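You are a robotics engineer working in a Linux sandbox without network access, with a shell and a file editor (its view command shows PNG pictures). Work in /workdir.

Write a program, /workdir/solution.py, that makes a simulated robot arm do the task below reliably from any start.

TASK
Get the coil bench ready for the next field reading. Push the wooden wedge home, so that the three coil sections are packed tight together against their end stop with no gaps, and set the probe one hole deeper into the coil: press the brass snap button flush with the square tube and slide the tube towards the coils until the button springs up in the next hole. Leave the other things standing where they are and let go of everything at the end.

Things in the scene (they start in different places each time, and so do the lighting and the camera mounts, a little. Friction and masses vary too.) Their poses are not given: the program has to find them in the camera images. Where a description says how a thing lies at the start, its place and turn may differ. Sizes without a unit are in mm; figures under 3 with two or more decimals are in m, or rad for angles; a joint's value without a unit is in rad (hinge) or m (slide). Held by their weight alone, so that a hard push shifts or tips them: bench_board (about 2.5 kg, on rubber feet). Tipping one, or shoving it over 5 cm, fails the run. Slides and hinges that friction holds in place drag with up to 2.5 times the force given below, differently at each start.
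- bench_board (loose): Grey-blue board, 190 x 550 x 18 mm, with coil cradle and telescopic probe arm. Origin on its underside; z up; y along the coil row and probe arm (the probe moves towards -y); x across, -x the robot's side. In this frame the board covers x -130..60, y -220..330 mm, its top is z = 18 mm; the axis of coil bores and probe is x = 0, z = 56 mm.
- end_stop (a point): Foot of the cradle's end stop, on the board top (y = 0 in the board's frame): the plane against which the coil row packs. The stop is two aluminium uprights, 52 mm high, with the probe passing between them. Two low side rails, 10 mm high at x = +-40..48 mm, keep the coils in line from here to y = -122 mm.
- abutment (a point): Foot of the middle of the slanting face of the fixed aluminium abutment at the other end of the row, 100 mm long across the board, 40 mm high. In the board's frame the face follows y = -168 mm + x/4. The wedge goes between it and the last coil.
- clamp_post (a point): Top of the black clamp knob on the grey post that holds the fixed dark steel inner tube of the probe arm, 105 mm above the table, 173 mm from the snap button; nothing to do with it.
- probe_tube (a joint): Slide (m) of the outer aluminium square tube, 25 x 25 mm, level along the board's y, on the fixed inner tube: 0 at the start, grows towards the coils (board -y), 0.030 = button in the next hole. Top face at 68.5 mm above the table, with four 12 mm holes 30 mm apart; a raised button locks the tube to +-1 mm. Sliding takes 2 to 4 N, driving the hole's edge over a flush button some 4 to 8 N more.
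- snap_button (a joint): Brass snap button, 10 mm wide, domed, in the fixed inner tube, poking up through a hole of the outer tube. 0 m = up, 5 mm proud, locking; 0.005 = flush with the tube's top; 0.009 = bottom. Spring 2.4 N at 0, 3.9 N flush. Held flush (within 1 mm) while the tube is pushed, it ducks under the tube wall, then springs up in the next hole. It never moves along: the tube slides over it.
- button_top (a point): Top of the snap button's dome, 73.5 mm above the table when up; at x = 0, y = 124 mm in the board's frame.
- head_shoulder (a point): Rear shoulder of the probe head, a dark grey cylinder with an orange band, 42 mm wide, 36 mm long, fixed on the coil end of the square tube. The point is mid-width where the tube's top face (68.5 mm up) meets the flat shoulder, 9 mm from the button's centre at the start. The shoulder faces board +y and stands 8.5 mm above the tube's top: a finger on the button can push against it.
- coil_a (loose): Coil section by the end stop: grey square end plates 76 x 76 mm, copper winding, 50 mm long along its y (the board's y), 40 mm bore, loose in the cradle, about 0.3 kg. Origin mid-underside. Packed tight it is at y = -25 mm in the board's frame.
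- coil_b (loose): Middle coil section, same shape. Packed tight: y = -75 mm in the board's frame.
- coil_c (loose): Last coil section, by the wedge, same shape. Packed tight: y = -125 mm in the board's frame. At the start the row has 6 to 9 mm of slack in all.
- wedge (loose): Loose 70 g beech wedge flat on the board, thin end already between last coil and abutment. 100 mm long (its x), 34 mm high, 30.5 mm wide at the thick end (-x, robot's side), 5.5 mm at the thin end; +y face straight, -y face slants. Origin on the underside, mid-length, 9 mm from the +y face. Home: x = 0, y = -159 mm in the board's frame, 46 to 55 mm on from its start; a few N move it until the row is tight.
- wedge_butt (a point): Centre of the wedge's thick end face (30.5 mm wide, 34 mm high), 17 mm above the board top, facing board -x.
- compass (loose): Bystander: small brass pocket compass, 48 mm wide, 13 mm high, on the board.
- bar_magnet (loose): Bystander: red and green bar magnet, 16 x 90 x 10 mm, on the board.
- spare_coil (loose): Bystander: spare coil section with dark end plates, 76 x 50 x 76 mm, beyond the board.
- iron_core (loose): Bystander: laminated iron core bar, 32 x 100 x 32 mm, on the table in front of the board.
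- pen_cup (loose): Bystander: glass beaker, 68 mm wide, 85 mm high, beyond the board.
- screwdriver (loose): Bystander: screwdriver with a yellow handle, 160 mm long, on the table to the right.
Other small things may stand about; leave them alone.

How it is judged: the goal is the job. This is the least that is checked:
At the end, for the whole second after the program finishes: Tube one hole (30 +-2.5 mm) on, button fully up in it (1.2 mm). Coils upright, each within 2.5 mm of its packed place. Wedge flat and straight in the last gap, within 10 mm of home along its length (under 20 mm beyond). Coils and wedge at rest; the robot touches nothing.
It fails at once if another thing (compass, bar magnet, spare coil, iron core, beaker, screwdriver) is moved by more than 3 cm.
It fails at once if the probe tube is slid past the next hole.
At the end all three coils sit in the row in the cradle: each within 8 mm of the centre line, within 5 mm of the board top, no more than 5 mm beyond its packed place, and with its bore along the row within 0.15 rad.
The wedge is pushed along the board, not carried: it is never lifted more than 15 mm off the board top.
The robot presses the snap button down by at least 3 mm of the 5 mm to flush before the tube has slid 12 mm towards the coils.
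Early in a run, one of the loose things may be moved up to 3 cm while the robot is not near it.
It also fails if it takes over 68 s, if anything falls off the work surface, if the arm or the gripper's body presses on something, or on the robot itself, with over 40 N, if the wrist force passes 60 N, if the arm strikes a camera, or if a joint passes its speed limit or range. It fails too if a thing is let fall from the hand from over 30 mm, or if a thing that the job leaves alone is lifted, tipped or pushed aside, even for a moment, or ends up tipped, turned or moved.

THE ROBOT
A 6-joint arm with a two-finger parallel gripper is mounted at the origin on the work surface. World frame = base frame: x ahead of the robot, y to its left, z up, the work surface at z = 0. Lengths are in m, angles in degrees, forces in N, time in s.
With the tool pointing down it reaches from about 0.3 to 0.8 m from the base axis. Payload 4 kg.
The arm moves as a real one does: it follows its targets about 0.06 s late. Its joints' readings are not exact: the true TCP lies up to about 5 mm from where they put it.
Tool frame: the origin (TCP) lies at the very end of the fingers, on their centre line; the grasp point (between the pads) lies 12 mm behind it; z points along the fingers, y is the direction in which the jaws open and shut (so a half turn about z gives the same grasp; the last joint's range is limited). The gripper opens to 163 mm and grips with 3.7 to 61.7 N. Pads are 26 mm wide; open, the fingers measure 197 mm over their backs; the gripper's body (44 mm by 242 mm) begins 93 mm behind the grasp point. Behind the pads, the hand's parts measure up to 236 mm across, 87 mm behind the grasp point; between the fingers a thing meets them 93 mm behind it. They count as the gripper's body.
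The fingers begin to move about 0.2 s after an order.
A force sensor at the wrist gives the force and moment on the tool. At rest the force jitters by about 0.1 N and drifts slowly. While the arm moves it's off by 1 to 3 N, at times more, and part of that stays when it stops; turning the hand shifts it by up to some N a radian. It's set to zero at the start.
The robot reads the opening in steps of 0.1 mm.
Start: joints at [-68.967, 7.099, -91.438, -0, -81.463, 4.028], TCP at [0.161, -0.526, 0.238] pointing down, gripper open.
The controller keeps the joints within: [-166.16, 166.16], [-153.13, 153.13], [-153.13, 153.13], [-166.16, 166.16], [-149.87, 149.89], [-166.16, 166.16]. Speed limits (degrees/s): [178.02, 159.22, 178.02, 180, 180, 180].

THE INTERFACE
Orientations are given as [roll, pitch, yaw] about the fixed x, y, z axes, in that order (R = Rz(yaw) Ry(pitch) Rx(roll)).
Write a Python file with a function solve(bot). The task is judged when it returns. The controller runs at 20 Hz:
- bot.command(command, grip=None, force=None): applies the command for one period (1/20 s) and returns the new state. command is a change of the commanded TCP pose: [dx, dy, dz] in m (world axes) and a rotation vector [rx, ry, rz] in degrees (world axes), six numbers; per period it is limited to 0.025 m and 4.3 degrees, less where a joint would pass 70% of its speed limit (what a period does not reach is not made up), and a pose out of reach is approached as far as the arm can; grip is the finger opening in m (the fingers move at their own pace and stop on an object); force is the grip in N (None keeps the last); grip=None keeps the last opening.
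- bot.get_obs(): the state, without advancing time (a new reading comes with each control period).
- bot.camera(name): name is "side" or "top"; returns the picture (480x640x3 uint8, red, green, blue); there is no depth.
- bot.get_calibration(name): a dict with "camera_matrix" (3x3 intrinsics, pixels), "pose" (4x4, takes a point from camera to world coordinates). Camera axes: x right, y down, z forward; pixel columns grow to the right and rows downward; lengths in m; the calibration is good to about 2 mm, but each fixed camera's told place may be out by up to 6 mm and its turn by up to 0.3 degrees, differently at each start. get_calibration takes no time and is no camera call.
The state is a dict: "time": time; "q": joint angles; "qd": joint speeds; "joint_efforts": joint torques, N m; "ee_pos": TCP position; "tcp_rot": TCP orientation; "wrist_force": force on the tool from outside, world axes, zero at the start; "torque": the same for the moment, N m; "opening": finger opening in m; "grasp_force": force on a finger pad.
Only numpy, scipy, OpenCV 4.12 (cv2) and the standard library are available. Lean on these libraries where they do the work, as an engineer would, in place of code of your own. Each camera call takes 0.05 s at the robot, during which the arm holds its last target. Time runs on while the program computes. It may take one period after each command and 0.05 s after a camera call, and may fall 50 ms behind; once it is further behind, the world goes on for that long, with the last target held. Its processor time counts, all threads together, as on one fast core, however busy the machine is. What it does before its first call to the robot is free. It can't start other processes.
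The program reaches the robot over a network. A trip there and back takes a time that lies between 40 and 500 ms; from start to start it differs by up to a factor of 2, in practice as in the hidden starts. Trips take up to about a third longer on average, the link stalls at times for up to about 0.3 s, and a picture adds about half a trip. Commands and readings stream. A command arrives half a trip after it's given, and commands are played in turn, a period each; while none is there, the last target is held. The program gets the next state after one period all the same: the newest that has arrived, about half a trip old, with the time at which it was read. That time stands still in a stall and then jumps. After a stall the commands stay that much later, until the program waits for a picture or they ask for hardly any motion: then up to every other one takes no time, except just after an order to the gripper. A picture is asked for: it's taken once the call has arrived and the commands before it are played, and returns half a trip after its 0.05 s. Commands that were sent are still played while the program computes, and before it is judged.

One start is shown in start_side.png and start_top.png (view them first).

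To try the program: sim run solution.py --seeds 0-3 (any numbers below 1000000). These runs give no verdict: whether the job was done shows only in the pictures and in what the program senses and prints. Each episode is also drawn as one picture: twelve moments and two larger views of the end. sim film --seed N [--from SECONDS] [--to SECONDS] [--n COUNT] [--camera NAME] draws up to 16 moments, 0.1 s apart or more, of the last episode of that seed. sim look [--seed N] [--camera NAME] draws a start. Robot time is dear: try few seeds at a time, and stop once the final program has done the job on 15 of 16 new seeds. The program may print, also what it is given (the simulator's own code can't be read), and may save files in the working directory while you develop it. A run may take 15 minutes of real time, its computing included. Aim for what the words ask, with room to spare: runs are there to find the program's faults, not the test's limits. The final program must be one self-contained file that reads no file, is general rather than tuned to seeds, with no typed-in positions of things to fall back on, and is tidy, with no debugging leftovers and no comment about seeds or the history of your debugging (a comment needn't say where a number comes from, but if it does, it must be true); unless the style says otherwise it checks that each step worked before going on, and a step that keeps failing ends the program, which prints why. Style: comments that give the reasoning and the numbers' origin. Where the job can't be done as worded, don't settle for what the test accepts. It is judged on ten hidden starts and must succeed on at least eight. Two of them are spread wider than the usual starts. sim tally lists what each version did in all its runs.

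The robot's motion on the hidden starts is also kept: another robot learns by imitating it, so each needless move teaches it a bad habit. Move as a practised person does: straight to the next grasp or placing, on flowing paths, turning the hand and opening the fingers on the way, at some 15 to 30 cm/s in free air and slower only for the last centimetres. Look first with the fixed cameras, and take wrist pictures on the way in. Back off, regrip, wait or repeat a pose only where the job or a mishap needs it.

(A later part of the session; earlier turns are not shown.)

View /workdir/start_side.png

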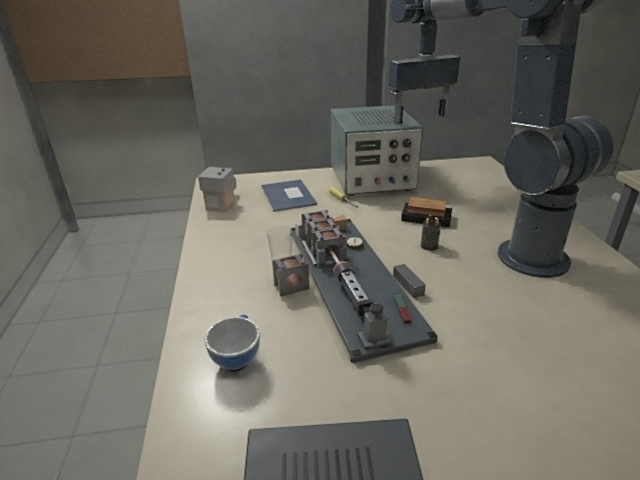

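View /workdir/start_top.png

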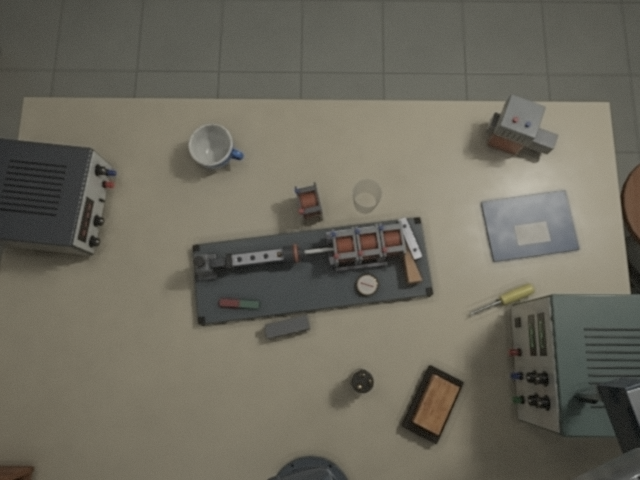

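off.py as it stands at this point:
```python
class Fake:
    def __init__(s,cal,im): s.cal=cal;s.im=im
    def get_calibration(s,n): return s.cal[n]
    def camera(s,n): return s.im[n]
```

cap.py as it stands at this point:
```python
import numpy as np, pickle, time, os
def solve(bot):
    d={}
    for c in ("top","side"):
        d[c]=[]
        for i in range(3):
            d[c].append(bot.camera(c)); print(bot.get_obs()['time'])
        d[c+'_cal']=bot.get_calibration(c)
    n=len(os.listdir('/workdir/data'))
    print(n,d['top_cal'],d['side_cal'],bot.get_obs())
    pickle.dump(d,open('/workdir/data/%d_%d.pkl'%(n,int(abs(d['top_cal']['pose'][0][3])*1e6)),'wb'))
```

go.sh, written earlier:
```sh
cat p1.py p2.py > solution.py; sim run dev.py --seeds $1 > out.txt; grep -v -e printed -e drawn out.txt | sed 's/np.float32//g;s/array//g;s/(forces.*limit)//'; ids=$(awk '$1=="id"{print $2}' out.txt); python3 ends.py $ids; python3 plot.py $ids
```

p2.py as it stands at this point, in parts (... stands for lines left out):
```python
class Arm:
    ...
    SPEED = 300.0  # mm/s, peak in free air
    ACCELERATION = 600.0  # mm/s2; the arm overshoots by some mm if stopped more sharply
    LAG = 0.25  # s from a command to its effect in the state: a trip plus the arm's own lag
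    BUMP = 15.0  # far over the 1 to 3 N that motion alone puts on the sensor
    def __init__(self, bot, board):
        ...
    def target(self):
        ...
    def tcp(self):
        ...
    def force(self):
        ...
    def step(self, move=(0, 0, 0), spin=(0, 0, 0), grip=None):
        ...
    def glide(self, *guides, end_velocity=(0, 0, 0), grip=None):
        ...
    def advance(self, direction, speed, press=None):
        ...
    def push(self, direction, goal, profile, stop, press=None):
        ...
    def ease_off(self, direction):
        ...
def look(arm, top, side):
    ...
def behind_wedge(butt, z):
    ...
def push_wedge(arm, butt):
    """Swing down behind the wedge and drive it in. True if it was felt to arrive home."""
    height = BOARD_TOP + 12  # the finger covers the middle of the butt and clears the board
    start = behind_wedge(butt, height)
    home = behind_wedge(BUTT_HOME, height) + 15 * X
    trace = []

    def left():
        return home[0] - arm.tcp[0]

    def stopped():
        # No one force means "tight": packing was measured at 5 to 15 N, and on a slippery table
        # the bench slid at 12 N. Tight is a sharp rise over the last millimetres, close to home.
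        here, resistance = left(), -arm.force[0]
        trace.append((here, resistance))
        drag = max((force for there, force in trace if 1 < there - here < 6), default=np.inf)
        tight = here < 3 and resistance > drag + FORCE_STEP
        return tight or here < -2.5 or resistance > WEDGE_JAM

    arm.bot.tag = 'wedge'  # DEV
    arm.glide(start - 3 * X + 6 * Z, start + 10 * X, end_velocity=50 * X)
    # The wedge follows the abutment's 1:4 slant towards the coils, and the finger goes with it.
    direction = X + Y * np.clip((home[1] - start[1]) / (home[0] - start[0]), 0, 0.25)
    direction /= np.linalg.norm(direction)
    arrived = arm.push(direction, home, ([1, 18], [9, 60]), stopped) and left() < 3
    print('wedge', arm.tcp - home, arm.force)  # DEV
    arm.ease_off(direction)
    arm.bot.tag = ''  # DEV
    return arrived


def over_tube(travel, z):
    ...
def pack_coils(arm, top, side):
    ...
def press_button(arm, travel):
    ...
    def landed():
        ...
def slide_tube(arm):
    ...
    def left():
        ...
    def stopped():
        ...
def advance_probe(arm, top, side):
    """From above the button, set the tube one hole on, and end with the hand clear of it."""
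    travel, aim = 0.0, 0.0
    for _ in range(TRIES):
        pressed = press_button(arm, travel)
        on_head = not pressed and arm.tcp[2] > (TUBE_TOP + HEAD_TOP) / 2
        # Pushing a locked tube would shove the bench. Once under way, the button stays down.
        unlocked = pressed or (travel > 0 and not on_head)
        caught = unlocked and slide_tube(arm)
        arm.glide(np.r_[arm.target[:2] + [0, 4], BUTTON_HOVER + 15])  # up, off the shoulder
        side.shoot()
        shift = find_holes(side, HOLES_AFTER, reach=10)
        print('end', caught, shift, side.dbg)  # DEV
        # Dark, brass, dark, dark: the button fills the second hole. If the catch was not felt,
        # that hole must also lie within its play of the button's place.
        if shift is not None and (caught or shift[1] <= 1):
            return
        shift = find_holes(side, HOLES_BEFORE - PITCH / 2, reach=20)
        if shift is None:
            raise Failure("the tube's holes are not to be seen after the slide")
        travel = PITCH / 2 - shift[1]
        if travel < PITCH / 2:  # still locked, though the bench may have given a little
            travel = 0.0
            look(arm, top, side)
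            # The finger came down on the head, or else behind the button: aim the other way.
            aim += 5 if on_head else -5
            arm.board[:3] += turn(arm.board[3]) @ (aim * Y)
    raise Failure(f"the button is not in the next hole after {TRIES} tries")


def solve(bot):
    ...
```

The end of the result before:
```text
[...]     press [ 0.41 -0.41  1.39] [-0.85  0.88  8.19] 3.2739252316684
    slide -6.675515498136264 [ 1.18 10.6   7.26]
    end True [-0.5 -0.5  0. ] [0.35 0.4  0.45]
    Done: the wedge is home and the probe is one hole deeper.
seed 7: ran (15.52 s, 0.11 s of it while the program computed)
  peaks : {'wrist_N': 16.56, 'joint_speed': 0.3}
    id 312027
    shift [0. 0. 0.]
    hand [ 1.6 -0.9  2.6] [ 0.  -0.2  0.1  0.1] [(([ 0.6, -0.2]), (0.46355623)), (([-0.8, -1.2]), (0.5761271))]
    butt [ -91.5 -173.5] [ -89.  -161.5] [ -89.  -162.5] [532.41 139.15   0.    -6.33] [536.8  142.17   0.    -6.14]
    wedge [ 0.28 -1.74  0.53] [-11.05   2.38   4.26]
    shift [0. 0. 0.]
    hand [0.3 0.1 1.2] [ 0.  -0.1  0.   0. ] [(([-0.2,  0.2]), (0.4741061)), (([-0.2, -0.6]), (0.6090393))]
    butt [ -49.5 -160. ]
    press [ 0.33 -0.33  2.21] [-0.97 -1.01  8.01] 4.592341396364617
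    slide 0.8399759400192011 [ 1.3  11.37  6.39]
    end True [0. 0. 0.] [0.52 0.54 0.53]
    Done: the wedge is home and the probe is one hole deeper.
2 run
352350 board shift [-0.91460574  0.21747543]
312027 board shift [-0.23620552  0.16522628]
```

```bash
cd /workdir; cat p1.py p2.py | grep -v '# DEV' > solution.py; grep -n -i -e dbg -e 'print' -e '\.tag' -e seed solution.py; awk 'length>100' solution.py; cat solution.py | sed -n '1,230p'; sim run solution.py --seeds 100-107 | sed 's/(forces.*limit)//' | tee out.txt
```

```text
548:        print(f"Stopped: {reason}.")
550:        print("Done: the wedge is home and the probe is one hole deeper.")
"""Coil bench: push the wedge home, then set the probe one hole deeper.

Both jobs are done with the shut fingers pointing down and the jaws along the board's x.
The cameras' mounts (6 mm, 0.3 degrees) and the arm (5 mm) together are out by more than the
button is wide, so above each job the hand is measured in the same pictures as the bench,
where those errors cancel. The last millimetres of each push go by the wrist force.

Lengths are in mm, angles in degrees, forces in N. Points are in the board's frame unless
called "world". A board pose is [x, y, z, yaw] in the world.
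"""
import itertools

import cv2
import numpy as np
from scipy.interpolate import BPoly
from scipy.optimize import least_squares
from scipy.spatial.transform import Rotation

X, Y, Z = np.eye(3)

# The bench, from the task's description.
BOARD_BOX = np.array([[-130.0, -220.0, 0.0], [60.0, 330.0, 18.0]])
BOARD_TOP = 18.0
WEDGE_TOP = BOARD_TOP + 34.0
BUTT_HOME = np.array([-50.0, -165.25])  # middle of the thick end with the wedge at (0, -159)
TUBE_TOP = 68.5
BUTTON_Y = 124.0
SHOULDER_Y = BUTTON_Y - 9.0
HEAD_TOP = TUBE_TOP + 8.5
PITCH = 30.0
HOLES_BEFORE = BUTTON_Y + PITCH * np.array([1, 2, 3])  # the three holes without the button
HOLES_AFTER = BUTTON_Y + PITCH * np.array([-1, 1, 2])

# The hand about its TCP, along the board's axes, from the robot's description.
TIP_HALF_X = (197.0 - 163.0) / 2  # one finger's thickness
TIP_HALF_Y = 26.0 / 2
# The gripper's housing; its two heights are measured in pictures and trimmed by touch.
BODY_BOX = np.array([[-121.0, -22.0, 110.7], [121.0, 22.0, 192.7]])
# The pads are V-grooved: in pictures the shut tip has a hollow out to 5.5 mm from its middle,
# in which the dome would stay up. So the button goes under the middle of one finger's flat.
FLAT_X = (5.5 + TIP_HALF_X) / 2

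WEDGE_HOVER = WEDGE_TOP + 25  # TCP heights for the pictures, clear even before the hand is measured
BUTTON_HOVER = HEAD_TOP + 16
FORCE_STEP = 3.5  # a rise that means a hard stop: just over the sensor's 1 to 3 N in motion
WEDGE_JAM = 30.0  # twice the hardest packing measured, half the wrist's limit
TUBE_DRAG = 2.5 * 4  # the hardest plain sliding described
TUBE_JAM = 32.0  # just over the worst drag described: 2.5 x (4 + 8) N

PERIOD = 0.05  # s
TRIES = 3


class Failure(Exception):
    """A step that cannot be completed; the message says why."""


def turn(yaw):
    return Rotation.from_euler("z", yaw, degrees=True).as_matrix()


def to_world(board, points):
    return np.asarray(points, float) @ turn(board[3]).T + board[:3]


def to_board(board, points):
    return (np.asarray(points, float) - board[:3]) @ turn(board[3])


def level_grid(xs, ys, z):
    """Points of a level plane; rows run along x and columns along y."""
    x, y = np.meshgrid(xs, ys, indexing="ij")
    return np.stack([x, y, np.full(x.shape, float(z))], axis=-1)


# ---------------------------------------------------------------------------------- seeing

class View:
    """A fixed camera, its latest picture, and the board's pose as this camera sees it.

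    Each camera keeps a board pose of its own, which takes up the error of its mount.
    """

    def __init__(self, bot, name):
        calibration = bot.get_calibration(name)
        pose = np.asarray(calibration["pose"])
        self.bot, self.name = bot, name
        self.eye = pose[:3, 3] * 1000
        self.projection = pose[:3, :3] @ np.asarray(calibration["camera_matrix"]).T
        self.board = np.zeros(4)
        self.shoot()
        self.first_image = self.image  # the scene without the hand over the bench

    def shoot(self):
        self.image = self.bot.camera(self.name).astype(np.float32)

    def pixels(self, points, board=None):
        world = to_world(self.board if board is None else board, points)
        rays = (world - self.eye) @ self.projection
        return rays[..., :2] / rays[..., 2:]

    def sample(self, points, board=None):
        return colours(self.image, self.pixels(points, board))


def colours(image, pixels):
    return cv2.remap(image, pixels.astype(np.float32), None, cv2.INTER_LINEAR,
                     borderMode=cv2.BORDER_REPLICATE)


def box_edges(view, box, outline_only):
    """Points every 8 mm on a box's visible edges, and their outward normals in the picture."""
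    eye = to_board(view.board, view.eye)
    faces_seen = np.array([eye < box[0], eye > box[1]], int)
    centre = view.pixels(box.mean(axis=0))
    points, normals = [], []
    for (a, b), i, j in itertools.product(((0, 1), (0, 2), (1, 2)), (0, 1), (0, 1)):
        seen = faces_seen[i, a] + faces_seen[j, b]  # 1 on the outline, 2 inside it
        if seen == 0 or (seen == 2 and outline_only):
            continue
        ends = box.copy()
        ends[:, a], ends[:, b] = box[i, a], box[j, b]
        first, last = view.pixels(ends)
        du, dv = (last - first) / np.linalg.norm(last - first)
        normal = np.array([dv, -du])
        along = np.linspace(*ends, int(np.linalg.norm(ends[1] - ends[0]) / 8) + 1)[1:-1]
        points.extend(along)
        normals.extend([normal * np.sign(normal @ (first - centre))] * len(along))
    return np.array(points), np.array(normals)


def search_board(top):
    """Rough board pose: a dark rectangle of the board's size with lighter table around it."""
    cell = 6.0
    xs, ys = np.arange(150, 900, cell), np.arange(-660, 660, cell)  # the table within reach
    red = top.sample(level_grid(xs, ys, BOARD_TOP), np.zeros(4))[..., 0]
    # The board is under half as red as the table; most shadows are over three quarters.
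    dark = np.interp(red / np.percentile(red, 70), [0.5, 0.75], [1, 0]).astype(np.float32)
    middle, half = BOARD_BOX.mean(axis=0), np.ptp(BOARD_BOX, axis=0) / 2
    span = np.arange(-55, 56) * cell
    around = level_grid(span, span, 0)
    candidates = []
    for yaw in range(-45, 46, 3):  # the board's -x side faces the robot
        beyond = np.abs(around @ turn(yaw)) - half
        beyond = np.maximum(beyond[..., 0], beyond[..., 1])
        rim, ring = (beyond > -30) & (beyond < 0), (beyond > 0) & (beyond < 24)
        kernel = (rim / rim.sum() - ring / ring.sum()).astype(np.float32)
        _, score, _, (j, i) = cv2.minMaxLoc(cv2.filter2D(dark, -1, kernel))
        origin = [xs[i], ys[j], middle[2]] - turn(yaw) @ middle
        candidates.append((score, *origin, yaw))
    return np.array(max(candidates)[1:])


def find_holes(view, holes_y, reach):
    """Shift of a row of dark holes in the tube's top from `holes_y`, or None if not there."""
    cell, margin = 0.5, 12
    xs = np.arange(-reach - margin, reach + margin + cell, cell)
    ys = np.arange(holes_y[0] + xs[0], holes_y[-1] + xs[-1] + cell, cell)
    shade = np.log(view.sample(level_grid(xs, ys, TUBE_TOP))[..., 1] + 10)
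    # Closing with a square wider than the 12 mm holes fills them: what it adds is the holes.
    square = np.ones((round(16 / cell) + 1,) * 2, np.uint8)
    depth = cv2.GaussianBlur(cv2.morphologyEx(shade, cv2.MORPH_BLACKHAT, square), (0, 0), 3 / cell)
    spots = depth - cv2.GaussianBlur(depth, (0, 0), 6 / cell)
    edge = round(margin / cell)
    each = np.array([spots[:, j:j + len(xs)][edge:-edge, edge:-edge]
                     for j in np.round((holes_y - holes_y[0]) / cell).astype(int)])
    _, _, _, (j, i) = cv2.minMaxLoc(np.maximum(each, 0).prod(axis=0))
    found = each[:, i, j]
    # Open holes score 0.2 to 0.8 in the pictures, and much alike; the button's scores far less.
    if found.min() < max(0.1, 0.4 * found.max()):
        return None
    return np.array([xs[edge + i], xs[edge + j], 0.0])


def fit_board(view, guess):
    """Set view.board from a rough pose: the tube's holes pin it and the outline turns it."""
    view.board = guess
    shift = find_holes(view, HOLES_BEFORE, reach=32)  # the guess's error plus both cameras'
    if shift is None:
        raise Failure(f"the {view.name} camera does not show the bench with its probe tube")
    holes = level_grid([0], HOLES_BEFORE, TUBE_TOP)[0]
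    holes_seen, pivot = view.pixels(holes + shift), to_world(guess, holes[1] + shift)
    points, normals = box_edges(view, BOARD_BOX, outline_only=True)
    steps = np.arange(-2.5, 2.6, 0.25)  # pixels; searching wider would find the rims of shadows

    def edges(board):
        """Per outline point, the strongest dark-to-light step over one pixel, and its place."""
        across = view.pixels(points, board)[:, None] + steps[:, None] * normals[:, None]
        red = np.sqrt(colours(view.image, across)[..., 0])  # the root favours the darker edge
        rise = red[:, 4:] - red[:, :-4]
        return rise.max(axis=1), across[np.arange(len(points)), rise.argmax(axis=1) + 2]

    swung = [np.r_[pivot - turn(yaw) @ holes[1], yaw] for yaw in guess[3] + np.arange(-5, 5.1, 0.5)]
    board = max(swung, key=lambda pose: edges(pose)[0].sum())

    def misfit(x_y_yaw, rise, found):
        pose = np.insert(x_y_yaw, 2, 0.0)  # flat on the table
        outline = ((view.pixels(points, pose) - found) * normals).sum(axis=1)
        # A rise under 0.6 is noise. The holes lie next to the button and are not widened by
        # shadows as the outline is, so each counts as 25 outline points.
        return np.r_[outline[rise > 0.6], np.repeat(view.pixels(holes, pose) - holes_seen, 25)]

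    for _ in range(2):
        fit = least_squares(misfit, np.delete(board, 2), args=edges(board), loss="soft_l1",
                            f_scale=0.4, x_scale=[1, 1, 0.3], ftol=1e-4)
        board = np.insert(fit.x, 2, 0.0)
    view.board = board


def find_butt(view):
    """(x, y) of the middle of the wedge's thick end, or None where no wedge is seen."""
    cell = 0.5
    xs, ys = np.arange(-150, -20, cell), np.arange(-225, -135, cell)
    red, green, blue = cv2.split(view.sample(level_grid(xs, ys, WEDGE_TOP)) + 1)
    # In the pictures beech is less blue than the table and more green than the copper.
    wood = (blue < 0.68 * red) & (green > 0.64 * red) & (green < 0.86 * red) & (red > 55)
    wood = cv2.morphologyEx(wood.astype(np.uint8), cv2.MORPH_OPEN, np.ones((9, 9), np.uint8))
    count, labels, stats, _ = cv2.connectedComponentsWithStats(wood)
    areas = stats[1:, cv2.CC_STAT_AREA] * cell ** 2
    if count < 2 or areas.max() < 150:  # at home some 700 mm2 of its top lie in this window
        return None
    i, j = np.nonzero(labels == 1 + areas.argmax())
    end = np.percentile(xs[i], 1)
    return np.array([end, np.median(ys[j][xs[i] < end + 8])])


def find_hand(view, tcp):
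    """Pixel of the middle of the gripper's body, searched around where `tcp` puts it."""
    points, normals = box_edges(view, BODY_BOX + tcp, outline_only=False)
    pixels = view.pixels(points)
seed 100: ran (16.07 s, 0.06 s of it while the program computed)
  peaks : {'wrist_N': 15.94, 'joint_speed': 0.27}
  printed:
    Done: the wedge is home and the probe is one hole deeper.
seed 101: ran (11.64 s, 0.17 s of it while the program computed)
  peaks : {'wrist_N': 35.25, 'joint_speed': 0.24}
  printed:
    Stopped: the hand met something where the way should be free.
seed 102: ran (1.65 s, 0.07 s of it while the program computed)
  peaks : {'wrist_N': 0.03, 'joint_speed': 0.0}
  printed:
    Stopped: the wedge is not to be seen in its gap.
seed 103: ran (16.2 s, 0.06 s of it while the program computed)
  peaks : {'wrist_N': 21.19, 'joint_speed': 0.24}
  printed:
    Done: the wedge is home and the probe is one hole deeper.
seed 104: ran (16.15 s, 0.07 s of it while the program computed)
  peaks : {'wrist_N': 17.03, 'joint_speed': 0.21}
  printed:
    Done: the wedge is home and the probe is one hole deeper.
seed 105: ran (15.36 s, 0.06 s of it while the program computed)
  peaks : {'wrist_N': 17.05, 'joint_speed': 0.21}
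  printed:
    Done: the wedge is home and the probe is one hole deeper.
seed 106: ran (16.49 s, 0.05 s of it while the program computed)
  peaks : {'wrist_N': 17.16, 'joint_speed': 0.24}
  printed:
    Done: the wedge is home and the probe is one hole deeper.
seed 107: ran (15.48 s, 0.06 s of it while the program computed)
  peaks : {'wrist_N': 15.03, 'joint_speed': 0.25}
  printed:
    Done: the wedge is home and the probe is one hole deeper.
seed 100 drawn, picture: /workdir/pics/film_36_100.png
seed 101 drawn, picture: /workdir/pics/film_36_101.png
seed 103 drawn, picture: /workdir/pics/film_36_103.png
seed 104 drawn, picture: /workdir/pics/film_36_104.png
seed 105 drawn, picture: /workdir/pics/film_36_105.png
seed 106 drawn, picture: /workdir/pics/film_36_106.png
seed 107 drawn, picture: /workdir/pics/film_36_107.png
8 run
```

```bash
cd /workdir; bash go.sh 101-102 2>&1 | head -30; sim look --seed 102 --camera top; ls -t pics/look* | head -1 | xargs -I{} cp {} pics/d.png
```

View /workdir/pics/film_36_101.png

View /workdir/pics/d.png

```text
seed 101: ran (11.82 s, 0.26 s of it while the program computed)
  peaks : {'wrist_N': 30.96, 'joint_speed': 0.24}
    id 330219
    shift None
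    hand [ 8.  10.8 12.6] [ 0.5 -1.1  0.6  0.5] [(([-5.6, -0.4]), (0.39556268)), (([-1.8, -3.4]), (0.6713666))]
    butt [ -95.5 -171.5] [ -95.  -181.5] [ -97.  -152.5] [517.15 -37.33   0.     2.  ] [516.26 -11.12   0.     2.33]
    wedge [ 2.52 -1.35  0.88] [-0.76 -2.65 -0.07]
    shift None
    hand [ 5.9 -0.1  3.6] [ 0.3 -2.1  0.7  0.2] [(([-0.4,  5. ]), (0.30007455)), (([-3.4, -1.6]), (0.6283422))]
    butt None
    Stopped: the hand met something where the way should be free.
seed 102: ran (1.68 s, 0.1 s of it while the program computed)
  peaks : {'wrist_N': 0.03, 'joint_speed': 0.0}
    id 325064
    Stopped: the wedge is not to be seen in its gap.
2 run
330219 board shift [17.307611   0.5047438]
325064 board shift [-6.3654118e-09 -5.4906426e-08]
picture: /workdir/pics/look_2.png
```

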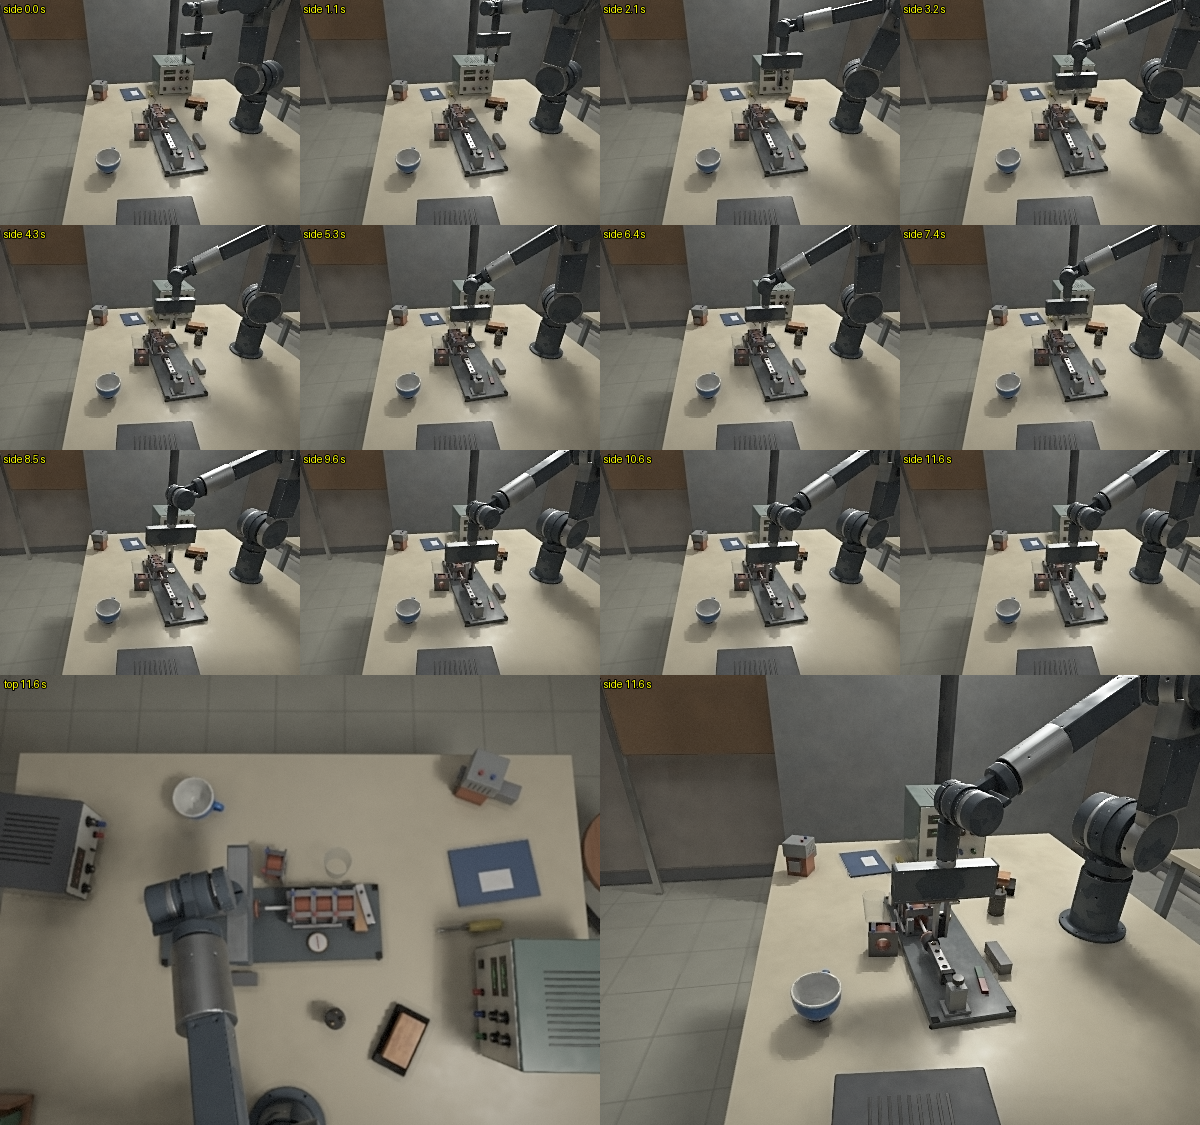

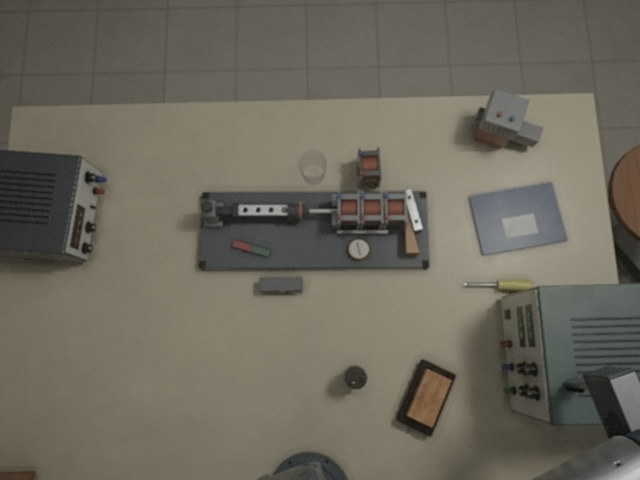

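```bash
cd /workdir; cat > v3.py <<'E'
import pickle
from p1 import *
from off import Fake
np.set_printoptions(suppress=True,precision=2,linewidth=200)
R=[]
for n in (330219,325064):
    L,P,c=pickle.load(open(f'data/r{n}.pkl','rb'))
    b=Fake(c,{p[0]:p[1] for p in P[:2]});top,side=View(b,'top'),View(b,'side');g=search_board(top);r=[]
    for v in(top,side):
        v.board=g;print(g,find_holes(v,HOLES_BEFORE,32),v.dbg,find_holes(v,HOLES_BEFORE,14),v.dbg,find_butt(v))
        r.append(v.sample(level_grid(np.arange(40,-40,-.4),np.arange(290,20,-.4),68.5)))
    print(top.sample(level_grid([-85,-75],[-170,-165],52)))
    R.append(np.hstack(r))
cv2.imwrite('pics/c.png',(np.vstack(R)*1.3).clip(0,255).astype('u1')[...,::-1])
E
python3 v3.py
```

View /workdir/pics/c.png

```text
[517.83  -5.09   0.     3.  ] [ 0.5 -2.5  0. ] [0.47 0.47 0.45] [ 0.5 -2.5  0. ] [0.47 0.47 0.46] [-100.5 -172.5]
[517.83  -5.09   0.     3.  ] [-0.5 24.   0. ] [0.4 0.4 0.7] [ 0.5 -6.   0. ] [0.43 0.41 0.42] [ -99.19 -156.5 ]
[[[127.01 101.89  78.88]
  [123.41 100.66  78.91]]

 [[125.47 100.56  76.97]
  [123.19 100.62  78.72]]]
[632.07 -74.76   0.    -3.  ] [3.5 0.5 0. ] [0.45 0.48 0.48] [3.5 0.5 0. ] [0.45 0.48 0.48] None
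[632.07 -74.76   0.    -3.  ] [  0.5 -13.    0. ] [0.4  0.49 0.46] [  0.5 -13.    0. ] [0.4  0.49 0.46] [ -84.5  -172.75]
[[[ 97.7   82.38  66.97]
  [ 89.57  76.29  62.49]]

 [[140.68 118.25  96.99]
  [125.49 106.3   88.08]]]
```

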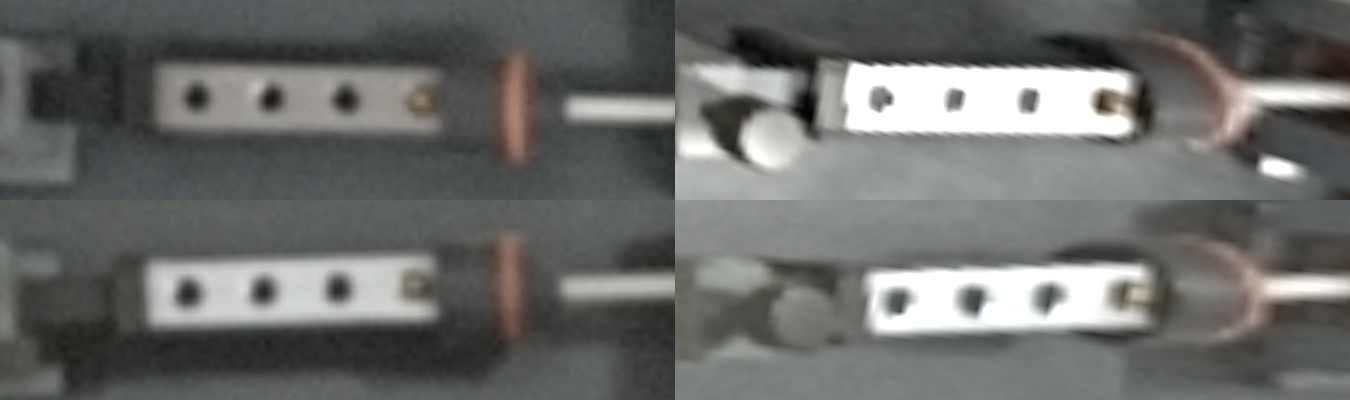

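```bash
cd /workdir; cat > cap.py <<'E'
import pickle
def solve(bot):
    c={n:bot.get_calibration(n) for n in('top','side')}
    pickle.dump(([],[(n,bot.camera(n),None) for n in c],c),open('/workdir/data/q%d.pkl'%int(abs(c['top']['pose'][0][3])*1e6),'wb'))
E
sim run cap.py --seeds 200-239 | tail -1
python3 - <<'E'
def rep(a,b):
    global s
    assert s.count(a)==1,a
    s=s.replace(a,b)
s=open('p1.py').read()
i=s.index("    cell, margin = 0.5, 12");j=s.index("def fit_board")
s=s[:i]+'''    cell, margin = 0.5, 18
    xs = np.arange(-reach - margin, reach + margin + cell, cell)
    ys = np.arange(holes_y[0] + xs[0], holes_y[-1] + xs[-1] + cell, cell)
    shade = np.log(view.sample(level_grid(xs, ys, TUBE_TOP))[..., 1] + 10)
    # A hole is darker than every point of an oval 9 mm across and 12 mm along from its centre.
    # That oval fits on the tube only round the three rear holes, so neither the button nor a
    # dark patch past the tube's end can make the row slip by a pitch.
    across, along = round(9 / cell), round(12 / cell)
    oval = np.zeros((2 * across + 1, 2 * along + 1), np.uint8)
    cv2.ellipse(oval, (along, across), (along, across), 0, 0, 360, 1)
    centre = cv2.GaussianBlur(shade, (0, 0), 2.5 / cell)
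    contrast = cv2.erode(cv2.GaussianBlur(shade, (0, 0), 1 / cell), oval) - centre
    spot = cv2.GaussianBlur(shade, (0, 0), 4.5 / cell) - centre
    edge = round(margin / cell)

    def per_hole(scores):
        starts = np.round((holes_y - holes_y[0]) / cell).astype(int)
        return np.array([scores[:, k:k + len(xs)][edge:-edge, edge:-edge] for k in starts])

    weakest = per_hole(contrast).min(axis=0)
    view.dbg = weakest.max()  # DEV
    view.map = weakest  # DEV
    if weakest.max() < 0.2:
        return None
    # Among the places that pass, the middle of the dark spots is the precise one.
    passing = (weakest > weakest.max() * 0.6).astype(np.uint8)
    _, _, _, (j, i) = cv2.minMaxLoc(per_hole(spot).sum(axis=0), passing)
    return np.array([xs[edge + i], xs[edge + j], 0.0])


'''+s[j:]
rep("np.array([-1, 1, 2])","np.array([1, 2])  # the two left behind it at the end")
i=s.index("    red, green, blue = cv2");j=s.index("    wood = cv2.morph")
s=s[:i]+'''    # Colours are taken relative to the table's, which fills most of a metre around the bench.
    span = np.arange(-400, 401, 10)
    table = np.percentile(view.sample(level_grid(span / 2, span, 0)), 70, axis=(0, 1))
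    red, green, _ = cv2.split((view.sample(level_grid(xs, ys, WEDGE_TOP)) + 1) / table)
    view.col = np.median((red / green)[130:160, 100:120]), np.median(red[130:160, 100:120])  # DEV
    wood = (red > 1.08 * green) & (red < 1.5 * green) & (red > 0.35)
'''+s[j:]
rep("which fills most of a metre around the bench","the lightest large thing around the bench")
open('p1.py','w').write(s)
s=open('p2.py').read()
i=s.index("        shift = find_holes(side, HOLES_AFTER");j=s.index("        if travel < PITCH / 2")
s=s[:i]+'''        two = find_holes(side, HOLES_AFTER, reach=10)
        three = find_holes(side, HOLES_BEFORE - 10, reach=15)  # for a travel of up to 25 mm
        print('end', caught, two, three, side.dbg)  # DEV
        # Two open holes are left behind the button where there were three. If the catch was not
        # felt, they must also lie within the tube's play of their places.
        if two is not None and three is None and (caught or two[1] <= 1):
            return
        if two is None and three is None:
            raise Failure("the tube's holes are not to be seen after the slide")
        travel = PITCH - two[1] if three is None else 10 - three[1]
'''+s[j:]
rep("HOLES_BEFORE - 10, reach=15)  # for a travel of up to 25 mm","HOLES_BEFORE - 8, reach=12)  # for a travel of up to 20 mm");rep("else 10 - three","else 8 - three")
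rep("    arrived = arm.push(direction, home, ([1, 18], [9, 60]), stopped) and left() < 3\n","    arm.push(direction, home, ([1, 18], [9, 60]), stopped)\n    arrived = left() < 3 and -arm.force[0] > FORCE_STEP\n")
open('p2.py','w').write(s)
E
cat > v4.py <<'E'
import pickle,glob
from p1 import *
from off import Fake
np.set_printoptions(suppress=True,precision=2,linewidth=220)
def sets():
    for f in sorted(glob.glob('data/[qr]*.pkl')): yield (f,*pickle.load(open(f,'rb'))[1:])
def marg(v):
    s=find_holes(v,HOLES_BEFORE,45);m=v.map.copy();m[70:111,70:111]=-1
    return [v.dbg,m.max(),9 if s is None else np.linalg.norm(s)]
A=[];H=[];E=[]
for f,P,c in sets():
    b=Fake(c,{p[0]:p[1] for p in P[:2]});top,side=View(b,'top'),View(b,'side')
    try: g=search_board(top);locate_board(top,[top,side])
    except Failure as e: print(f,e,g);continue
    bt,bs=find_butt(top),find_butt(side)
    if bt is None or bs is None: print(f,'butt',bt,bs,top.col,side.col);continue
    r=np.r_[top.board[[0,1,3]],(g-top.board)[[0,1,3]],(side.board-top.board)[[0,1,3]],marg(top),marg(side),bt,bs[0]-bt[0],top.col,side.col];A.append(r)
    for p in P[2:6]:
        if p[0]=='side': b.im['side']=p[1];side.shoot();H.append(marg(side))
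    if len(P)>6:
        b.im['side']=P[-1][1];side.shoot();t=find_holes(side,HOLES_AFTER,10);a=side.dbg;find_holes(side,HOLES_BEFORE-8,12);print(f,t,a,side.dbg)
A=np.array(A)
for n,col in zip('x y yaw gx gy gyaw sx sy syaw ttrue tfalse tres strue sfalse sres bx by bsx trg tr srg sr'.split(),A.T): print(n,np.sort(col)[[0,1,2,len(A)//2,-3,-2,-1]])
print(len(A),np.min(H,0),np.max(H,0))
E
python3 v4.py
```

```text
40 run
data/q317960.pkl the side camera does not show the bench with its probe tube [ 583.17 -108.85    0.      9.  ]
data/r312027.pkl [ 0.  -0.5  0. ] 0.7357888 -0.15780473
data/r315230.pkl [2.5 0.5 0. ] 0.5655632 -0.16884995
data/r316286.pkl [0.5 0.  0. ] 0.35641146 -0.06679821
data/r325184.pkl [-1.  1.  0.] 0.61711407 -0.105056524
data/r325596.pkl [-1.  -1.5  0. ] 0.49912977 -0.12886667
data/r326660.pkl [ 0. -1.  0.] 0.578213 -0.045637846
data/r332736.pkl [-0.5  0.   0. ] 0.80329275 -0.10373473
data/r339689.pkl [ 0.5 -1.5  0. ] 0.64807034 0.0010900497
data/r347183.pkl [ 0. -1.  0.] 0.72404957 -0.21149969
data/r352037.pkl [0. 0. 0.] 0.25281668 -0.05896473
data/r352350.pkl [-0.5 -1.5  0. ] 0.45855665 0.06570649
x [494.29 514.37 515.8  582.84 665.67 666.77 669.17]
y [-142.   -132.36 -127.64   -7.35  139.15  143.85  154.34]
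yaw [-11.31 -11.24  -9.94  -1.34  10.16  10.57  11.6 ]
gx [-11.6  -11.02 -10.31  -1.71   3.35   3.76   5.76]
gy [-12.74 -10.29  -9.72  -0.68   3.78   4.31   6.26]
gyaw [-1.88 -1.66 -1.57 -0.22  1.16  1.37  1.51]
sx [-8.9  -7.29 -6.17  0.55  7.96 11.02 11.42]
sy [-14.68 -12.77 -10.51   1.52  12.33  17.58  26.23]
syaw [-0.42 -0.4  -0.4   0.16  0.71  0.71  0.75]
ttrue [0.5  0.51 0.54 0.69 0.78 0.82 0.84]
tfalse [-0.05 -0.05 -0.05 -0.02  0.05  0.05  0.09]
tres [0.   0.   0.   0.5  1.   1.   1.12]
strue [0.27 0.35 0.36 0.6  0.87 0.87 1.  ]
sfalse [-0.04 -0.03 -0.03 -0.01  0.33  0.39  0.66]
sres [0.   0.   0.   0.5  1.   1.12 1.12]
bx [-109.68 -109.   -108.5  -102.5   -98.5   -98.    -97.  ]
by [-176.  -176.  -176.  -173.  -171.  -169.5 -169. ]
bsx [0.  0.  0.5 3.  6.  6.5 6.5]
trg [1.14 1.14 1.14 1.18 1.19 1.19 1.2 ]
tr [0.75 0.82 0.86 0.96 1.07 1.1  1.17]
srg [1.08 1.1  1.1  1.15 1.17 1.19 1.24]
sr [0.45 0.72 0.74 0.95 1.09 1.21 1.23]
52 [ 0.25 -0.03  0.  ] [ 0.93  0.93 30.04]
```

```bash
cd /workdir; cat > v5.py <<'E'
exec(open('v4.py').read().split('A=[]')[0])
R=[]
for f,P,c in sets():
    b=Fake(c,{p[0]:p[1] for p in P[:2]});top,side=View(b,'top'),View(b,'side');fit_board(top,search_board(top));side.board=top.board
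    s=find_holes(side,HOLES_BEFORE,45);m=side.map.copy();i,j=np.unravel_index(m.argmax(),m.shape);m[max(i-20,0):i+21,max(j-20,0):j+21]=-1
    if s is None or m.max()>.1 or side.dbg<.37 or abs(s[1])>14:
        print(f,s,side.dbg,m.max(),top.board)
        R.append(side.sample(level_grid(np.arange(30,-30,-.4),np.arange(290,20,-.4),68.5)))
if len(R)%2:R.append(R[0]*0)
cv2.imwrite('pics/c.png',(np.vstack([np.hstack(R[i:i+2]) for i in range(0,len(R),2)])*1.1).clip(0,255).astype('u1')[...,::-1])
E
python3 v5.py
```

View /workdir/pics/c.png

```text
data/q317960.pkl None 0.17605448 0.010283947 [ 588.4  -103.18    0.      7.66]
data/q324688.pkl [3.  3.5 0. ] 0.35196877 -0.0072574615 [ 601.93 -142.      0.     -5.05]
data/q329366.pkl [-1.5 -6.   0. ] 0.49200058 0.11534929 [590.02 -69.2    0.    -3.72]
data/q330190.pkl [-3.5 -2.   0. ] 0.5566783 0.12498903 [560.82 -10.47   0.    -4.04]
data/q330285.pkl [ 0. -9.  0.] 1.0063748 0.32506704 [621.84 -17.95   0.    -1.34]
data/q334393.pkl [1.  5.5 0. ] 0.360394 -0.014347076 [557.91 -96.8    0.    11.6 ]
data/q336278.pkl [-9.  -0.5  0. ] 0.6547637 0.3859253 [591.43  62.47   0.   -11.31]
data/q342932.pkl [ 8.5 16.5  0. ] 0.4991703 -0.01974678 [494.29 -62.18   0.    10.16]
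data/q344140.pkl [-7.  5.  0.] 0.56686854 0.15835762 [640.36 -39.61   0.     8.3 ]
data/q347754.pkl [11.  5.  0.] 0.50544596 0.13917685 [514.37 -41.44   0.     1.91]
data/q350112.pkl [-0.5 -3.5  0. ] 0.63505936 0.115335464 [595.55  22.93   0.    -3.46]
data/q352347.pkl [1. 7. 0.] 0.42482996 0.14169407 [627.66  37.56   0.     0.  ]
data/q356540.pkl [-5. -1.  0.] 0.65476084 0.17477274 [637.09   5.19   0.    -2.35]
data/r325064.pkl [ -3.  -14.5   0. ] 0.50026464 -0.012386322 [640.92 -74.12   0.    -1.12]
data/r330219.pkl [-3. 26.  0.] 0.67255306 0.45840693 [515.8   -7.35   0.     2.02]
data/r352037.pkl [-1.5  8.5  0. ] 0.2717929 -0.013041973 [549.7  -95.97   0.    -8.14]
```

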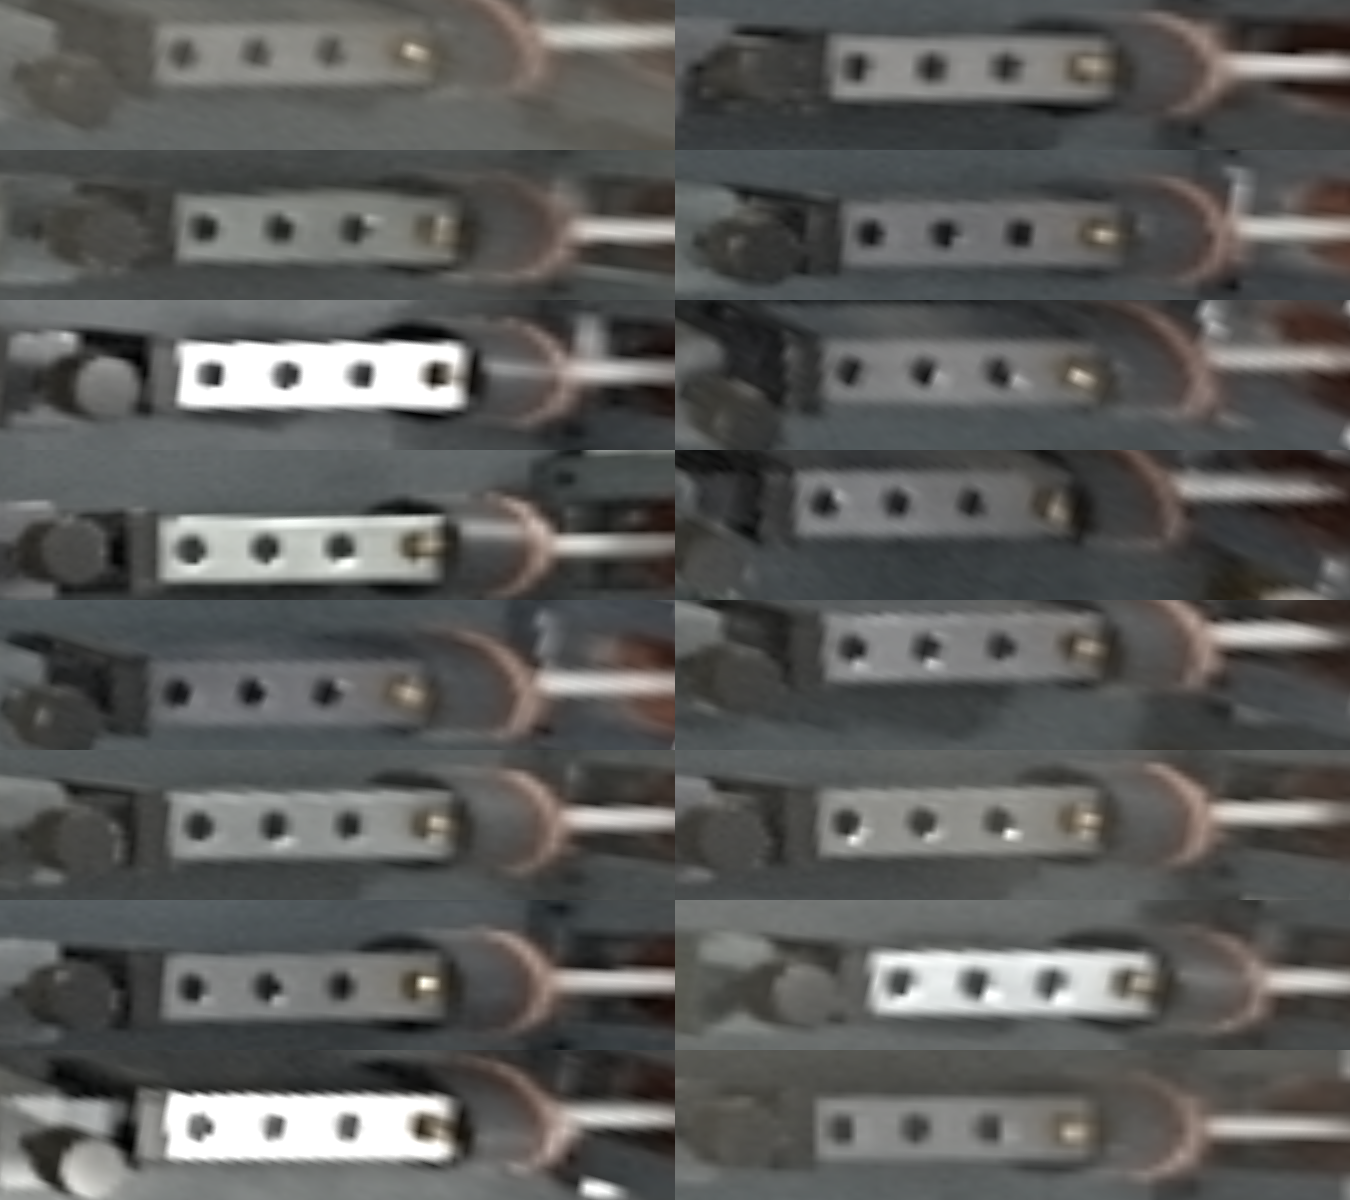

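```bash
cd /workdir; python3 - <<'E'
def rep(a,b):
    global s
    assert s.count(a)==1,a
    s=s.replace(a,b)
s=open('p1.py').read()
i=s.index("def find_holes");j=s.index("def fit_board")
s=s[:i]+'''def find_holes(view, holes_y, reach):
    """Shift of the tube's rearmost holes from `holes_y`, or None if not within `reach` of it."""
    cell, margin, length = 0.5, 18, 3 * PITCH  # length: first hole to last
    xs = np.arange(-reach - margin, reach + margin + cell, cell)
    ys = holes_y[-1] + np.arange(xs[0] - length, xs[-1] + cell, cell)
    shade = np.log(view.sample(level_grid(xs, ys, TUBE_TOP))[..., 1] + 10)
    edge = round(margin / cell)
    shifts = level_grid(xs[edge:-edge], xs[edge:-edge], 0)

    def blurred(sigma):
        return cv2.GaussianBlur(shade, (0, 0), sigma / cell)

    def at(scores, y):
        """For every shift, the score at the tube's point y."""
        start = round((y - holes_y[-1] + length) / cell)
        return scores[:, start:start + len(xs)][edge:-edge, edge:-edge]

    # A hole is darker than every point of an oval on the tube, 9 mm across and 12 mm along.
    across, along = round(9 / cell), round(12 / cell)
    oval = np.zeros((2 * across + 1, 2 * along + 1), np.uint8)
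    cv2.ellipse(oval, (along, across), (along, across), 0, 0, 360, 1)
    contrast = cv2.erode(blurred(1), oval) - blurred(2.5)
    view.dbg = np.min([at(contrast, y) for y in holes_y], axis=0).max()  # DEV
    rows = np.all([at(contrast, y) > 0.07 for y in holes_y], axis=0)  # 0.18 was seen in glare
    if not rows.any():
        return None
    # The button or a dark patch past the tube's end can pass for a hole and slip the row by a
    # pitch. The true row is the one that has the light tube along its whole length.
    strip = cv2.blur(shade, (round(length / cell) + 2 * along, 2 * across))
    rough = shifts[rows][at(strip, holes_y[-1] - length / 2)[rows].argmax()]
    rows &= np.linalg.norm(shifts - rough, axis=2) < PITCH / 2
    spot = blurred(4.5) - blurred(2.5)  # peaks at a hole's middle
    return shifts[rows][sum(at(spot, y) for y in holes_y)[rows].argmax()]


'''+s[j:]
rep("    wood = (red > 1.08","    # Red over green was measured at 1.1 to 1.25 for the beech; the copper is redder still.\n    wood = (red > 1.08")
open('p1.py','w').write(s)
s=open('p2.py').read()
rep("""        if two is None and three is None:
""","""        if caught:  # pressing again could release the button and overrun the hole
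            raise Failure("the button was felt to catch, but the picture does not confirm it")
        if two is None and three is None:
""")
open('p2.py','w').write(s)
s=open('v4.py').read()
rep("m=v.map.copy();m[70:111,70:111]=-1","m=np.zeros(1)")
rep("    for f in sorted(glob.glob('data/[qr]","""    for k in range(12):
        d=pickle.load(open(f'data/s{k}.pkl','rb'));yield k,[(c,d[c][0]) for c in('top','side')],{c:d[c+'_cal'] for c in('top','side')}
    for f in sorted(glob.glob('data/[qr]""")
open('v4.py','w').write(s)
E
python3 v4.py; bash go.sh 101-102
```

```text
data/r312027.pkl [ 0.  -0.5  0. ] 0.7357888 -0.15780473
data/r315230.pkl [2.5 0.5 0. ] 0.5655632 -0.16884995
data/r316286.pkl [ 0.  -0.5  0. ] 0.35697603 -0.06714535
data/r325184.pkl [-1.  1.  0.] 0.61711407 -0.105056524
data/r325596.pkl [-1.5 -1.   0. ] 0.4990654 -0.12649345
data/r326660.pkl [ 0. -1.  0.] 0.578213 -0.045637846
data/r332736.pkl [-0.5  0.   0. ] 0.80329275 -0.10373473
data/r339689.pkl [ 0.5 -1.5  0. ] 0.64807034 0.0010900497
data/r347183.pkl [ 0. -1.  0.] 0.72404957 -0.21149969
data/r352037.pkl [ 0.  -0.5  0. ] 0.25214052 -0.059020996
data/r352350.pkl [-0.5 -1.5  0. ] 0.45855665 0.06570649
x [494.29 514.37 515.8  579.54 665.67 666.77 669.17]
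y [-142.   -132.36 -132.36  -11.73  143.85  154.34  154.34]
yaw [-11.31 -11.24  -9.94  -2.35  10.57  10.57  11.6 ]
gx [-11.6  -11.02 -10.31  -1.58   3.35   3.76   5.76]
gy [-12.74 -10.29  -9.72  -1.39   4.22   4.31   6.26]
gyaw [-1.88 -1.66 -1.57 -0.22  1.37  1.51  1.51]
sx [-8.9  -7.29 -6.17  0.66 11.02 11.42 12.17]
sy [-14.24 -12.77 -10.51   1.45  12.3   12.33  18.07]
syaw [-0.42 -0.4  -0.4   0.16  0.71  0.71  0.75]
ttrue [0.5  0.51 0.51 0.69 0.82 0.84 0.84]
tfalse [0. 0. 0. 0. 0. 0. 0.]
tres [0.   0.   0.   0.5  1.   1.   1.12]
strue [0.18 0.27 0.27 0.57 0.87 0.87 1.  ]
sfalse [0. 0. 0. 0. 0. 0. 0.]
sres [0.   0.   0.   0.5  1.12 1.12 1.12]
bx [-109.68 -109.   -108.5  -102.5   -97.5   -97.    -97.  ]
by [-176.  -176.  -176.  -173.  -171.  -169.5 -169. ]
bsx [0.  0.  0.  3.  6.5 6.5 6.5]
trg [1.14 1.14 1.14 1.18 1.19 1.2  1.2 ]
tr [0.75 0.82 0.86 0.97 1.1  1.12 1.17]
srg [1.08 1.1  1.1  1.15 1.17 1.17 1.19]
sr [0.72 0.75 0.82 0.94 1.13 1.21 1.23]
65 [-0.03  0.    0.  ] [0.89 0.   9.  ]
seed 101: ran (15.2 s, 0.12 s of it while the program computed)
  peaks : {'wrist_N': 20.6, 'joint_speed': 0.24}
    id 330219
    shift [-0.5  0.5  0. ]
    hand [-0.3 -4.8  1.5] [-0.1  0.1 -0.   0. ] [(([ 2.8, -0.2]), (0.44413716)), (([-0.4, -1.2]), (0.6608952))]
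    butt [-102.  -171.5] [ -99.5 -165.5] [ -98.5 -165.5] [515.8   -7.35   0.     2.02] [516.24 -11.54   0.     2.16]
    wedge [-1.09 -1.    0.34] [-10.28   1.14   3.74]
    shift [-0.5  0.5  0. ]
    hand [1.5 2.  1.1] [0. 0. 0. 0.] [(([-1.2, -1. ]), (0.35497105)), (([-0.4, -0. ]), (0.6699702))]
    butt [ -52.5 -162. ]
    press [ 0.2  -0.42  1.23] [-1.31 -0.02  5.77] 4.262657328802547
    slide 1.5925654505845586 [-0.49 12.14  8.01]
    end True [-0.5 -1.5  0. ] None -0.3389728
    Done: the wedge is home and the probe is one hole deeper.
seed 102: ran (15.12 s, 0.11 s of it while the program computed)
  peaks : {'wrist_N': 21.87, 'joint_speed': 0.24}
    id 325064
    shift [0. 0. 0.]
    hand [ 1.9 -6.7  3.5] [-0.1  0.1  0.   0.1] [(([ 3.8, -1.8]), (0.3924373)), (([-1.2, -2. ]), (0.6211417))]
    butt [-104.5  -171.75] [ -98. -168.] [ -98.  -167.5] [640.92 -74.12   0.    -1.12] [637.45 -88.36   0.    -1.19]
    wedge [-1.67 -0.59  0.03] [-14.65   3.2    6.02]
    shift [0. 0. 0.]
    hand [ 2.5  2.8 -0.3] [ 0.1  0.1  0.  -0. ] [(([-1.4, -1.4]), (0.40099204)), (([-1. ,  0.8]), (0.6411619))]
    butt [ -54.5 -162.5]
    press [ 0.25 -0.36  1.56] [-1.31  0.32  7.23] 4.317131977569332
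    slide 0.4887209482842678 [-0.45 10.64  8.01]
    end True [ 0. -2.  0.] None -0.042539597
    Done: the wedge is home and the probe is one hole deeper.
2 run
330219 board shift [-0.7964684  -0.15770848]
325064 board shift [-0.3854227  -0.11690415]
```

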